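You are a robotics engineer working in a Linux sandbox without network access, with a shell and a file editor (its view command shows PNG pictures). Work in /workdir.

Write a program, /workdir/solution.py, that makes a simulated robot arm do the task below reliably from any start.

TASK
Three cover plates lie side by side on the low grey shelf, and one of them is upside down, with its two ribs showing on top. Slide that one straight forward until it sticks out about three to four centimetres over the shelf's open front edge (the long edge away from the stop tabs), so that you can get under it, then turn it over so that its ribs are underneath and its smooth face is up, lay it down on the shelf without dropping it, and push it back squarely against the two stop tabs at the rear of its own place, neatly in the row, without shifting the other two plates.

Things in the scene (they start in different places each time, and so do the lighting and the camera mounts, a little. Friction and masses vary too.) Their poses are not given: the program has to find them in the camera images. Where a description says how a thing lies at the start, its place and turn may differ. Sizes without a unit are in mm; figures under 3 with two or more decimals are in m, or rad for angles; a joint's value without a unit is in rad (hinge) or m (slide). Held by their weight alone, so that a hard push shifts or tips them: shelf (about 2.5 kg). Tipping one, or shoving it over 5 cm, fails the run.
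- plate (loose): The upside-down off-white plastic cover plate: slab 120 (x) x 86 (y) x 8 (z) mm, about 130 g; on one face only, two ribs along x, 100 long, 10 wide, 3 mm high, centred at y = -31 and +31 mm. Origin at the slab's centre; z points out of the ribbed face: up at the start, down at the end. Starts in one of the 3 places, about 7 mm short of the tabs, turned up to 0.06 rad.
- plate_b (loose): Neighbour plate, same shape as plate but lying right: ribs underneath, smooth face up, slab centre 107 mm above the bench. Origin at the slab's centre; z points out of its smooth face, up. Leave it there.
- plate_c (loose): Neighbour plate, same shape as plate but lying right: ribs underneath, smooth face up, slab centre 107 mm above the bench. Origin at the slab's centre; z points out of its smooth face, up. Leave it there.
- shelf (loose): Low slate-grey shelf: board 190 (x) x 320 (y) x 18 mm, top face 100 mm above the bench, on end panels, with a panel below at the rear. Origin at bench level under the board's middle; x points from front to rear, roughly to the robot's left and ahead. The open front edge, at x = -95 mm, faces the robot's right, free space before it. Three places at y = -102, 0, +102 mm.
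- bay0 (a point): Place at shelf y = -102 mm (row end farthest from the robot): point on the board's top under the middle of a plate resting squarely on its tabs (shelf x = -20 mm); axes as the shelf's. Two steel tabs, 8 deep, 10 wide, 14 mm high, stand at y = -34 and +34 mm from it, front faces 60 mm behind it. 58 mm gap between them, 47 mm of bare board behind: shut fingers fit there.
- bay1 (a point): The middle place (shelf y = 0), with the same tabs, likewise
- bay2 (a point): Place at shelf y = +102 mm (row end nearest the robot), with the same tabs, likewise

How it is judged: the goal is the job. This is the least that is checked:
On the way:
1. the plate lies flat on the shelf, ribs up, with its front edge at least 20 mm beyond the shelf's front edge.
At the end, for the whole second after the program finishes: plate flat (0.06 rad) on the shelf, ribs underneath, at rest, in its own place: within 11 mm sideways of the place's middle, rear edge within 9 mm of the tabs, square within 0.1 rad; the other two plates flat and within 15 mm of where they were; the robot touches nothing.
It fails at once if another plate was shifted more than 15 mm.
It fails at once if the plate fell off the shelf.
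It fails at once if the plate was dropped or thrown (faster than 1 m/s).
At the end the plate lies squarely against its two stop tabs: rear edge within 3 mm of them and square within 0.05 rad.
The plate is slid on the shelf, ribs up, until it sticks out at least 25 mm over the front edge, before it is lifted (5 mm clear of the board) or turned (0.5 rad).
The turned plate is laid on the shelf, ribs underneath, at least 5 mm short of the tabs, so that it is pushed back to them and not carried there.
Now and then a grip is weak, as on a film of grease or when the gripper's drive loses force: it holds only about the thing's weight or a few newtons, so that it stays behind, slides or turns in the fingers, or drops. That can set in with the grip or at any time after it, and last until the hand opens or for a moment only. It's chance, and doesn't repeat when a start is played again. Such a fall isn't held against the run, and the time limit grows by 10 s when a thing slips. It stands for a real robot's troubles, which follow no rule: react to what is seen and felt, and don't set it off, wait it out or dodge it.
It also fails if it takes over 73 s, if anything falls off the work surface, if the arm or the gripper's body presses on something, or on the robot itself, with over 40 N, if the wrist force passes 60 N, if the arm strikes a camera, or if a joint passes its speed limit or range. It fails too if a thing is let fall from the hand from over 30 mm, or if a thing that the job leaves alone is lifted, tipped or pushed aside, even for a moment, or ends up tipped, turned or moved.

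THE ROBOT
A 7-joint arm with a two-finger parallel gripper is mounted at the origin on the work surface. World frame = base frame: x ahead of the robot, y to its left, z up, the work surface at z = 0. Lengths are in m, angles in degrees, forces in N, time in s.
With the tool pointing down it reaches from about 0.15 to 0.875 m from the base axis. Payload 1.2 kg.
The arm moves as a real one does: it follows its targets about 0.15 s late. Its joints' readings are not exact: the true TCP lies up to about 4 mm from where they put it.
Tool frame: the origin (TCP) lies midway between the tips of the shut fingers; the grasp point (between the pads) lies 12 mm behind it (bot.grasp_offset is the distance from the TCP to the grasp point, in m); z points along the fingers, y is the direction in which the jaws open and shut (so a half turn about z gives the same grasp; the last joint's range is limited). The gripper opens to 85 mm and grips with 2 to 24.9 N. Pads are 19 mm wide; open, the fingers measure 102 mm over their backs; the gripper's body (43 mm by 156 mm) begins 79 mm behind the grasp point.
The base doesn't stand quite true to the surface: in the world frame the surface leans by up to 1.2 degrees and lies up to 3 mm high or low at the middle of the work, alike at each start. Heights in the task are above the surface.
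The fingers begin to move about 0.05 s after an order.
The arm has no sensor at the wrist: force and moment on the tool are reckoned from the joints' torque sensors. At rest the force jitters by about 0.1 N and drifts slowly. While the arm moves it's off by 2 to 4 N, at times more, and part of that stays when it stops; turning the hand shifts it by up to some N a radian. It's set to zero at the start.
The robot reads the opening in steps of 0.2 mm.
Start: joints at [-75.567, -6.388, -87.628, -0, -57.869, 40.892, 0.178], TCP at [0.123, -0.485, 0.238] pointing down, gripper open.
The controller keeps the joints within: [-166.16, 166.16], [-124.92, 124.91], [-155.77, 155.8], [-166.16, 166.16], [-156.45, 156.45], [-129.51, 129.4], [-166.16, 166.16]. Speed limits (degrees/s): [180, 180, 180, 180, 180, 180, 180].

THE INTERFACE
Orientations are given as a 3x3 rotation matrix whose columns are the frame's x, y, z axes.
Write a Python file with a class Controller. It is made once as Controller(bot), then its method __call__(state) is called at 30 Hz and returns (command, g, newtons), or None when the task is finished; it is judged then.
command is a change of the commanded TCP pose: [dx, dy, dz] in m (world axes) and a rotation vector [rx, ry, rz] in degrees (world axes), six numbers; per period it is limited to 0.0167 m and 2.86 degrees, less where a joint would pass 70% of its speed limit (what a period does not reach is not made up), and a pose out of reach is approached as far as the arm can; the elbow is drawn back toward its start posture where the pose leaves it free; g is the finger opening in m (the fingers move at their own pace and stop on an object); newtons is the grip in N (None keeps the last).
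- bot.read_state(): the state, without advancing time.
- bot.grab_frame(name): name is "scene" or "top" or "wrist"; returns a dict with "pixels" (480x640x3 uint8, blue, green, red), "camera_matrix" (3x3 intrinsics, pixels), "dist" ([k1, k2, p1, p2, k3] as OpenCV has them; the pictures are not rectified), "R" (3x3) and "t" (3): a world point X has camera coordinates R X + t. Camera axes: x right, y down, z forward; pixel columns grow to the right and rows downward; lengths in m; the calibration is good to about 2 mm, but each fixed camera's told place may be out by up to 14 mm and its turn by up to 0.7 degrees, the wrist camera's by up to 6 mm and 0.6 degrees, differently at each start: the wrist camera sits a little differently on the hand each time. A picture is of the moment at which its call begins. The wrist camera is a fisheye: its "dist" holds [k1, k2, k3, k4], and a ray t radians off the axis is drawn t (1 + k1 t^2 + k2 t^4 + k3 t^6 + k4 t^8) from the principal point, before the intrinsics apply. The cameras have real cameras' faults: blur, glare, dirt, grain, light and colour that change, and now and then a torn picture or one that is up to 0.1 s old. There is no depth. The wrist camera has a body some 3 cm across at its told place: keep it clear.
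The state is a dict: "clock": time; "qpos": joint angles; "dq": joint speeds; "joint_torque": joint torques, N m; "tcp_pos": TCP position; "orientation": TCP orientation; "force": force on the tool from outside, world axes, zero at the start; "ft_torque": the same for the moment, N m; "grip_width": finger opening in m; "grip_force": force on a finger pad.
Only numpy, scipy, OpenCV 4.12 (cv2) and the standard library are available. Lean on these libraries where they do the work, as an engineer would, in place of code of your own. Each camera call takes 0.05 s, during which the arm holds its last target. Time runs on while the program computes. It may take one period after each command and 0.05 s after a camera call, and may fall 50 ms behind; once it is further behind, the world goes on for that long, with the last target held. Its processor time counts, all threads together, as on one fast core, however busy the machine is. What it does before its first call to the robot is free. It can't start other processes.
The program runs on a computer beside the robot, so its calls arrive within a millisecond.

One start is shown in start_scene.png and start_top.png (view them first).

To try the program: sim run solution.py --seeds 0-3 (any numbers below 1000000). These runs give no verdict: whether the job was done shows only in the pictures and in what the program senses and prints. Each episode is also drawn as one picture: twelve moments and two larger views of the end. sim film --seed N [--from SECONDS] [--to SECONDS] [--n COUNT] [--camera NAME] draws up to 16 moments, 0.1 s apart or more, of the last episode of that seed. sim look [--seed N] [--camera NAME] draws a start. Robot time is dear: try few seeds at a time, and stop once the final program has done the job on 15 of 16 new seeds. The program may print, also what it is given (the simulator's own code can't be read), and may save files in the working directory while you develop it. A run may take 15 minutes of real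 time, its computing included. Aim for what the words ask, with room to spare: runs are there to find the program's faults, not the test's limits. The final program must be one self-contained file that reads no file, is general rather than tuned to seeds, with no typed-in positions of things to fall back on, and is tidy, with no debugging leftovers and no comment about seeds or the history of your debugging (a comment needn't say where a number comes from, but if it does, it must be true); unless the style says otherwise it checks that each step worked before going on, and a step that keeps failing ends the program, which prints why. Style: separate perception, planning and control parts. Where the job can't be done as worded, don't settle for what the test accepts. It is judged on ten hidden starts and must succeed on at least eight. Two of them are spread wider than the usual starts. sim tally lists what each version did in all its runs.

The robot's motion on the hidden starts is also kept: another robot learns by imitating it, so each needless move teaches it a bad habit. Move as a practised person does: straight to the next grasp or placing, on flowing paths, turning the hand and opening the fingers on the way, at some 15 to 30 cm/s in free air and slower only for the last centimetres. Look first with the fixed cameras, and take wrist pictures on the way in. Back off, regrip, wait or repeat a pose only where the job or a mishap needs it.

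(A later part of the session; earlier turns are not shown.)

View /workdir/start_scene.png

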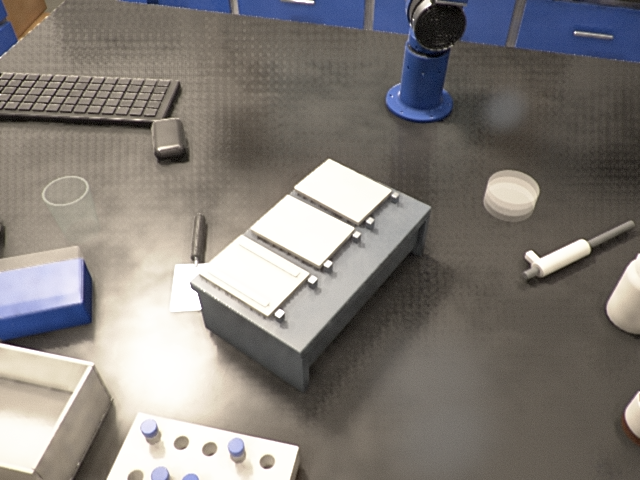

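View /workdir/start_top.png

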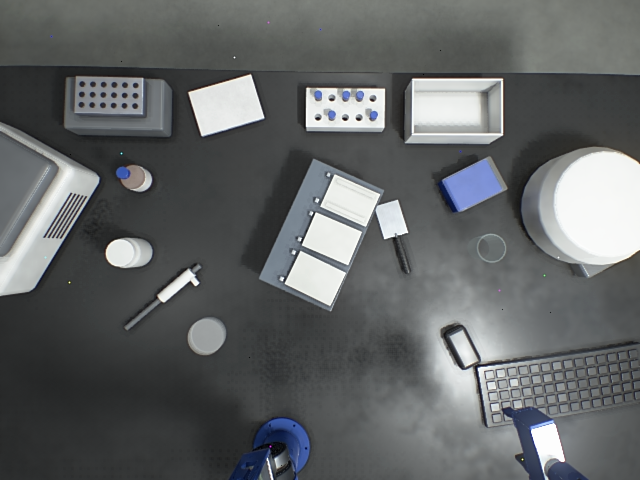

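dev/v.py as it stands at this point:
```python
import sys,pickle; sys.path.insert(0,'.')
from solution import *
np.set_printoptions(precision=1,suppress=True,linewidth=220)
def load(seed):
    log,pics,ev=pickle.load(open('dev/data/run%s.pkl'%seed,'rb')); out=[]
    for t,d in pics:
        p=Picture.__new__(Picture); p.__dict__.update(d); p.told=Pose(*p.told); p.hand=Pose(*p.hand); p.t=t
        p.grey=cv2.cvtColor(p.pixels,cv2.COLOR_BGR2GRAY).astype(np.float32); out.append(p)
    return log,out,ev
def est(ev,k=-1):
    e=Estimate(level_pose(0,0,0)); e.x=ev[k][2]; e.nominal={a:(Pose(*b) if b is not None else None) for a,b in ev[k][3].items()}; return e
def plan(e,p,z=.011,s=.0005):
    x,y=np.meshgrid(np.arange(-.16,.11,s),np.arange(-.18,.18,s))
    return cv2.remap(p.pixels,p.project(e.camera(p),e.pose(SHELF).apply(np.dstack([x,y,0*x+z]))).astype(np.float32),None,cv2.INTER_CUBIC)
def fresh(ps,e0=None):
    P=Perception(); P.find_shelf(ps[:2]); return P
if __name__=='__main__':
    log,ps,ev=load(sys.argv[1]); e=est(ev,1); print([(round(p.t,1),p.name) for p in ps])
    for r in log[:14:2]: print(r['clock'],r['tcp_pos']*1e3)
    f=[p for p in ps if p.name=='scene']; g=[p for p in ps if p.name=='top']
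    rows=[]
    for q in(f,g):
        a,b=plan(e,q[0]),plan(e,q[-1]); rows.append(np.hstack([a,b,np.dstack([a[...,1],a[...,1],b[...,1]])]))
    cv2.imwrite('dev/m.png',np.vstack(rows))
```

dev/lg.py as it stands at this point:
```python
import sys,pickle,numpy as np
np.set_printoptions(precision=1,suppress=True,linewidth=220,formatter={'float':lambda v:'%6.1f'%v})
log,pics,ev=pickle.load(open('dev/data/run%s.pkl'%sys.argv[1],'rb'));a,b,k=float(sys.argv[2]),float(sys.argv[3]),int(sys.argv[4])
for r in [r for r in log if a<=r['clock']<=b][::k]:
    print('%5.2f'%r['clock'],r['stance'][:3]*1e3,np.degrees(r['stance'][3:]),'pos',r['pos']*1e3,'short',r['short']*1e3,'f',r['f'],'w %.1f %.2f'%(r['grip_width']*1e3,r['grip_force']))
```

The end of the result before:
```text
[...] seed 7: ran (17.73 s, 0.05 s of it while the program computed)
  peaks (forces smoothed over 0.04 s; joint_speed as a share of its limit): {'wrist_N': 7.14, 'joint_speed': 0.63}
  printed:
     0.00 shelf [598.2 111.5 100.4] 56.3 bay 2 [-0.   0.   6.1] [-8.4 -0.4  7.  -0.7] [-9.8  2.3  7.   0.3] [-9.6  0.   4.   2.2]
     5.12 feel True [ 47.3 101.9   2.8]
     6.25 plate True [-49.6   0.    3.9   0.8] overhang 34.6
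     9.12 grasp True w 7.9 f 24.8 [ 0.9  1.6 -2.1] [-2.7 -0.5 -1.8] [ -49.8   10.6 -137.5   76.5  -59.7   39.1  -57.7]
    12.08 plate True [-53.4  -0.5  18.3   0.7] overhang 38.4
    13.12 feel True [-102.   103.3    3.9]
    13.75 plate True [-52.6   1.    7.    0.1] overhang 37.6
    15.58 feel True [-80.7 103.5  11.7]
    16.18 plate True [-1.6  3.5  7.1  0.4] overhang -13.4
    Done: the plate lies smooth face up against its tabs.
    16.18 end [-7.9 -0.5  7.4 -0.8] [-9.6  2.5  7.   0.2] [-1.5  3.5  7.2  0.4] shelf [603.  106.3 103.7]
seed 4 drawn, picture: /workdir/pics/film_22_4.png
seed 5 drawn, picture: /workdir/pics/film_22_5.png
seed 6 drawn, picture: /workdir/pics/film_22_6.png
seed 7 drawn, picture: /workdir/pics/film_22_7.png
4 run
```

```bash
cd /workdir; cat > dev/dr.py <<'E'
import sys; sys.path.insert(0,'dev')
from v import *
def draw(e,p,bodies=[0,1,2,3],z=3):
    ed=e.shelf_edges(p,bodies); px,n,f=e._find(p,p.grey,ed,0,3); c=e.camera(p)
    A=p.project(c,e.to_world(ed.body,ed.middle-ed.span,p));B=p.project(c,e.to_world(ed.body,ed.middle+ed.span,p))
    o=np.clip(((A.max(0)+A.min(0))/2-[150,125]).astype(int),0,[340,230]); im=cv2.resize(p.pixels[o[1]:o[1]+250,o[0]:o[0]+300],None,fx=z,fy=z,interpolation=cv2.INTER_CUBIC)
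    q=lambda u:tuple(((u-o+.5)*z-.5).round().astype(int))
    for a,b,u,ff in zip(A,B,px,f):
        cv2.line(im,q(a),q(b),(0,0,255),1)
        if ff: cv2.circle(im,q(u),2,(0,200,0),-1)
    cv2.putText(im,'%s %.1f'%(p.name,p.t),(5,20),0,.7,(0,200,255),2)
    return im
if __name__=='__main__':
    log,ps,ev=load(sys.argv[1]); print([(i,round(p.t,1),p.name) for i,p in enumerate(ps)]); ims=[]
    for i in map(int,sys.argv[2:]):
        k=[k for k,v in enumerate(ev) if v[0]>i and v[1]==ps[i].name][0]; ims.append(draw(est(ev,k),ps[i]))
    ims+=[ims[0]*0]*(len(ims)%2); cv2.imwrite('dev/m.png',np.vstack([np.hstack(ims[i:i+2]) for i in range(0,len(ims),2)]))
E
python3 dev/dr.py 6 5 6 7 8; cp dev/m.png dev/m2.png;  python3 dev/dr.py 7 6 7 10 11 12 13; python3 dev/lg.py 7 7 9.4 3; python3 dev/lg.py 7 12.4 16 3
```

View /workdir/dev/m2.png

View /workdir/dev/m.png

```text
[(0, 0.0, 'top'), (1, 0.0, 'scene'), (2, 0.2, 'wrist'), (3, 2.6, 'wrist'), (4, 3.1, 'wrist'), (5, 3.5, 'wrist'), (6, 5.6, 'wrist'), (7, 5.7, 'top'), (8, 5.7, 'scene'), (9, 5.8, 'top'), (10, 5.8, 'scene'), (11, 6.0, 'top'), (12, 6.0, 'scene'), (13, 6.1, 'top'), (14, 6.1, 'scene'), (15, 6.1, 'wrist')]
[(0, 0.0, 'top'), (1, 0.0, 'scene'), (2, 0.2, 'wrist'), (3, 3.3, 'wrist'), (4, 3.8, 'wrist'), (5, 4.2, 'wrist'), (6, 6.2, 'wrist'), (7, 7.6, 'wrist'), (8, 12.1, 'top'), (9, 12.1, 'scene'), (10, 13.8, 'top'), (11, 13.8, 'scene'), (12, 16.2, 'top'), (13, 16.2, 'scene'), (14, 16.2, 'top'), (15, 16.2, 'scene'), (16, 16.2, 'wrist')]
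 7.00 [ -65.9  101.4   55.5] [   0.5   57.7    0.0] pos [ -43.2  103.1   46.6] short [   3.2   -1.2    1.1] f [   1.1    1.3    0.2] w 30.7 0.00
 7.10 [ -81.9  101.2   57.8] [   0.6   49.9    0.0] pos [ -58.9  104.5   51.0] short [   3.2   -2.9    2.1] f [  -0.8    0.9    2.8] w 33.6 0.00
 7.20 [ -98.0  101.0   58.3] [   0.7   42.1    0.0] pos [ -74.9  104.9   53.1] short [   3.4   -3.5    3.3] f [  -1.0    1.6    2.2] w 34.0 0.00
 7.30 [-114.3  100.9   57.0] [   0.7   34.3    0.0] pos [ -90.6  105.0   53.5] short [   3.1   -3.9    4.6] f [   0.4    0.6    2.4] w 34.0 0.00
 7.40 [-130.3  100.9   53.6] [   0.7   26.5    0.0] pos [-106.7  102.6   52.2] short [   3.0   -1.6    5.9] f [   0.1    2.0    0.5] w 34.0 0.00
 7.50 [-145.5  100.8   47.5] [   0.8   18.7    0.0] pos [-124.5   99.2   49.5] short [   4.5    1.7    6.5] f [  -1.9    2.2    1.8] w 34.0 0.00
 7.65 [-157.3  100.8   38.3] [   0.8   11.4    0.0] pos [-146.4   97.4   39.8] short [   3.7    3.6    8.8] f [  -1.8   -0.1   -1.6] w 34.0 0.00
 7.75 [-161.9  100.8   26.5] [   0.8    5.7    0.0] pos [-153.9   98.3   37.4] short [   2.1    2.7    5.5] f [  -1.8    1.8   -0.5] w 34.0 0.00
 7.85 [-157.1  100.9   14.6] [   0.8    2.2    0.0] pos [-161.3   98.1   28.2] short [   1.8    2.8    6.3] f [  -1.5    1.1    0.5] w 34.0 0.00
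 7.95 [-145.5  101.0    7.7] [   0.8    0.6    0.0] pos [-162.3   98.1   16.2] short [   1.1    2.7    5.9] f [  -2.5    1.6    0.8] w 34.0 0.00
 8.05 [-134.9  101.2    5.8] [   0.8    0.2    0.0] pos [-155.8   98.4    6.3] short [   2.5    2.5    4.9] f [  -2.7   -0.1   -0.9] w 34.0 0.00
 8.15 [-126.2  101.3    5.2] [   0.8    0.1    0.0] pos [-146.1   98.6    2.5] short [   4.6    2.4    4.2] f [  -3.6    1.1   -0.1] w 34.0 0.00
 8.25 [-118.6  101.4    5.0] [   0.8    0.0    0.0] pos [-135.6   98.6    2.1] short [   3.9    2.6    3.3] f [  -3.9    1.4   -0.6] w 34.0 0.00
 8.35 [-112.1  101.5    4.9] [   0.8    0.0    0.0] pos [-124.5  101.2    3.1] short [   1.1    0.1    2.0] f [  -0.9   -1.0    0.9] w 34.0 0.00
 8.45 [-106.3  101.5    4.9] [   0.8    0.0    0.0] pos [-116.7  101.5    3.3] short [   0.5   -0.1    1.7] f [  -3.0    0.4   -0.5] w 34.0 0.00
 8.55 [-102.6  101.6    4.9] [   0.8    0.0    0.0] pos [-110.1  101.9    3.7] short [   0.1   -0.4    1.2] f [  -3.4    0.1    2.3] w 34.0 0.00
 8.65 [-102.1  101.6    4.9] [   0.8    0.0    0.0] pos [-105.0  102.3    4.0] short [   0.5   -0.7    0.9] f [  -3.5    1.1   -0.2] w 34.0 0.00
 8.75 [-102.1  101.6    4.9] [   0.8    0.0    0.0] pos [-102.6  102.4    4.0] short [   0.5   -0.8    0.9] f [  -2.8    0.7   -0.1] w 34.0 0.00
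 8.85 [-102.1  101.6    4.9] [   0.8    0.0    0.0] pos [-101.8  102.8    3.9] short [  -0.3   -1.2    1.0] f [  -2.2    0.8   -0.9] w 27.8 0.00
 8.95 [-102.1  101.6    4.9] [   0.8    0.0    0.0] pos [-101.3  103.3    3.9] short [  -0.8   -1.8    1.0] f [  -2.3    0.6   -0.5] w 15.6 0.00
 9.05 [-102.1  101.6    4.9] [   0.8    0.0    0.0] pos [-101.2  103.0    2.3] short [  -0.9   -1.4    2.6] f [  -1.1    1.4   -2.0] w 7.9 24.83
 9.15 [-102.1  101.6    6.2] [   0.8    0.0    0.1] pos [-101.2  103.1    3.0] short [  -0.9   -1.5    1.9] f [  -1.8    2.1   -1.7] w 7.9 24.83
 9.25 [-102.1  101.6   10.3] [   0.7    0.0    1.7] pos [-101.4  102.7    3.9] short [  -0.7   -1.1    1.0] f [  -2.4    2.0   -2.1] w 7.9 24.83
 9.35 [-102.1  101.6   14.9] [   0.7    0.0    5.0] pos [-101.6  102.7    6.1] short [  -0.6   -1.1    1.4] f [  -3.0    1.5   -2.3] w 7.9 24.83
12.42 [-102.1  102.9   12.8] [  -0.7    0.0  180.0] pos [-101.6  103.3   15.3] short [  -0.5   -0.4    0.9] f [  -3.0    0.8   -3.2] w 7.9 24.86
12.52 [-102.1  102.9   10.8] [  -0.7    0.0  180.0] pos [-101.5  103.5   13.4] short [  -0.6   -0.7    0.8] f [  -2.8    0.6   -3.1] w 7.9 24.86
12.62 [-102.1  102.9    8.8] [  -0.7    0.0  180.0] pos [-101.7  103.3   12.2] short [  -0.4   -0.4   -0.0] f [  -0.8    0.7   -3.1] w 7.9 24.86
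12.72 [-102.1  102.9    6.8] [  -0.7    0.0  180.0] pos [-102.0  102.9   10.4] short [  -0.1   -0.0   -0.2] f [  -0.1    0.6   -2.1] w 7.9 24.86
12.82 [-102.1  102.9    4.8] [  -0.7    0.0  180.0] pos [-102.2  102.8    8.3] short [   0.1    0.1   -0.1] f [  -1.6   -0.4   -3.5] w 7.9 24.86
12.92 [-102.1  102.9    2.8] [  -0.7    0.0  180.0] pos [-102.3  102.8    6.1] short [   0.1    0.1    0.1] f [  -1.0    0.7   -3.2] w 7.9 24.86
13.02 [-102.1  102.9    0.8] [  -0.7    0.0  180.0] pos [-102.2  103.0    4.0] short [   0.1   -0.1    0.1] f [  -2.6    0.8   -3.1] w 7.9 24.85
13.12 [-102.1  102.9    7.0] [  -0.7    0.0  180.0] pos [-102.0  103.3    7.0] short [  -0.1   -0.4   -1.8] f [  -2.7    0.8    0.0] w 7.9 24.85
13.22 [-103.5  102.9    7.0] [  -0.7    0.0  180.0] pos [-101.9  103.4    5.8] short [  -0.2   -0.5   -2.6] f [  -2.4    0.1   -1.8] w 10.6 0.40
13.32 [-110.5  103.0    7.0] [  -0.7    0.0  180.0] pos [-102.1  103.7    6.2] short [  -0.0   -0.8    0.8] f [  -2.6   -0.7   -1.5] w 18.7 0.00
13.42 [-123.4  103.1    7.0] [  -0.7    0.0  180.0] pos [-105.7  104.4    6.1] short [   0.4   -1.5    0.9] f [  -1.2   -0.9   -1.9] w 20.3 0.00
13.52 [-135.1  103.3    7.0] [  -0.7    0.0  180.0] pos [-114.2  106.1    6.0] short [  -0.2   -3.1    1.0] f [  -2.6    0.5   -1.9] w 20.5 0.00
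13.62 [-140.7  103.4    7.0] [  -0.7    0.0  180.0] pos [-125.8  105.6    6.0] short [  -2.4   -2.4    1.0] f [  -1.3    0.6   -2.0] w 20.5 0.00
13.72 [-141.4  103.4    7.0] [  -0.7    0.0  180.0] pos [-135.4  104.4    6.2] short [  -2.3   -1.1    0.8] f [  -2.9    1.8   -3.3] w 20.5 0.00
13.92 [-140.7  103.2    9.6] [  -0.4    0.0  180.0] pos [-141.2  103.6    6.5] short [  -0.1   -0.2    0.5] f [  -2.3    0.1   -2.5] w 6.4 0.00
14.02 [-134.8  103.0   12.3] [  -0.0    0.0  180.0] pos [-139.8  104.8    7.6] short [  -1.5   -1.4   -0.2] f [  -0.4   -0.5   -3.2] w 0.8 0.00
14.12 [-128.0  103.0   12.5] [  -0.0    0.0  180.0] pos [-138.1  103.7   10.0] short [  -1.2   -0.6    1.3] f [  -3.4    0.3   -3.2] w 0.4 0.00
14.22 [-121.5  103.0   12.5] [   0.0    0.0  180.0] pos [-133.8  101.9   12.1] short [   1.4    1.1    0.3] f [  -4.8    1.7   -1.9] w 0.4 0.00
14.32 [-115.3  103.0   12.5] [   0.0    0.0  180.0] pos [-127.4  101.1   12.5] short [   1.7    1.9   -0.0] f [  -3.3   -0.6   -2.0] w 0.4 0.17
14.42 [-109.2  103.0   12.5] [   0.0    0.0  180.0] pos [-119.9  102.3   12.6] short [   0.6    0.7   -0.1] f [  -2.4    0.1   -2.5] w 0.4 0.14
14.52 [-103.4  103.0   12.5] [   0.0    0.0  180.0] pos [-111.8  104.5   12.6] short [  -1.4   -1.4   -0.1] f [  -1.3    0.9   -2.6] w 0.4 0.01
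14.62 [ -98.0  103.0   12.5] [   0.0    0.0  180.0] pos [-106.0  104.4   12.3] short [  -1.1   -1.4    0.2] f [  -3.2    0.5   -4.2] w 0.4 0.13
14.72 [ -93.1  103.0   12.5] [   0.0    0.0  180.0] pos [-100.7  104.3   12.3] short [  -0.8   -1.3    0.2] f [  -3.4   -1.1   -2.4] w 0.4 0.15
14.82 [ -89.0  103.0   12.5] [   0.0    0.0  180.0] pos [ -95.8  104.1   12.2] short [  -0.5   -1.0    0.3] f [  -3.9   -0.8   -1.2] w 0.4 0.15
14.92 [ -85.8  103.0   12.5] [   0.0    0.0  180.0] pos [ -91.4  103.8   12.1] short [  -0.2   -0.8    0.4] f [  -2.6   -1.4   -1.4] w 0.4 0.15
15.02 [ -84.7  103.0   12.5] [   0.0    0.0  180.0] pos [ -87.8  103.7   12.1] short [   0.1   -0.6    0.4] f [  -3.4   -0.2   -2.5] w 0.4 0.14
15.12 [ -83.7  103.0   12.5] [   0.0    0.0  180.0] pos [ -85.6  103.6   12.1] short [   0.5   -0.6    0.4] f [  -2.7   -0.2   -1.9] w 0.4 0.15
15.22 [ -82.7  103.0   12.5] [   0.0    0.0  180.0] pos [ -84.3  103.4   12.0] short [  -0.0   -0.4    0.5] f [  -3.6   -0.1   -2.6] w 0.4 0.15
15.32 [ -81.7  103.0   12.5] [   0.0    0.0  180.0] pos [ -83.2  103.3   11.9] short [  -0.1   -0.3    0.6] f [  -3.3   -0.7   -1.9] w 0.4 0.15
15.42 [ -80.7  103.0   12.5] [   0.0    0.0  180.0] pos [ -82.2  103.2   11.7] short [  -0.1   -0.2    0.8] f [  -3.8    0.3   -2.5] w 0.4 0.15
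15.52 [ -79.7  103.0   12.5] [   0.0    0.0  180.0] pos [ -81.2  103.3   11.7] short [  -0.1   -0.2    0.8] f [  -4.4    0.9   -1.9] w 0.4 0.50
15.62 [ -82.0  103.0   12.5] [   0.0    0.0  180.0] pos [ -80.6  103.3   11.7] short [   0.3   -0.2    0.8] f [  -5.7    1.5   -2.0] w 0.4 0.84
15.72 [ -89.0  103.0   12.5] [   0.0    0.0  180.0] pos [ -80.7  103.0   11.8] short [   1.2    0.0    0.7] f [  -4.9    0.0   -1.9] w 0.4 0.37
15.82 [-101.9  103.0   12.5] [   0.0    0.0  180.0] pos [ -84.0  104.3   11.9] short [   0.2   -1.2    0.6] f [  -0.9    1.1   -2.7] w 0.4 0.00
15.92 [-116.5  103.0   12.5] [   0.0    0.0  180.0] pos [ -92.9  105.6   11.1] short [  -0.0   -2.6    1.4] f [  -0.6    0.2   -2.8] w 0.4 0.00
```

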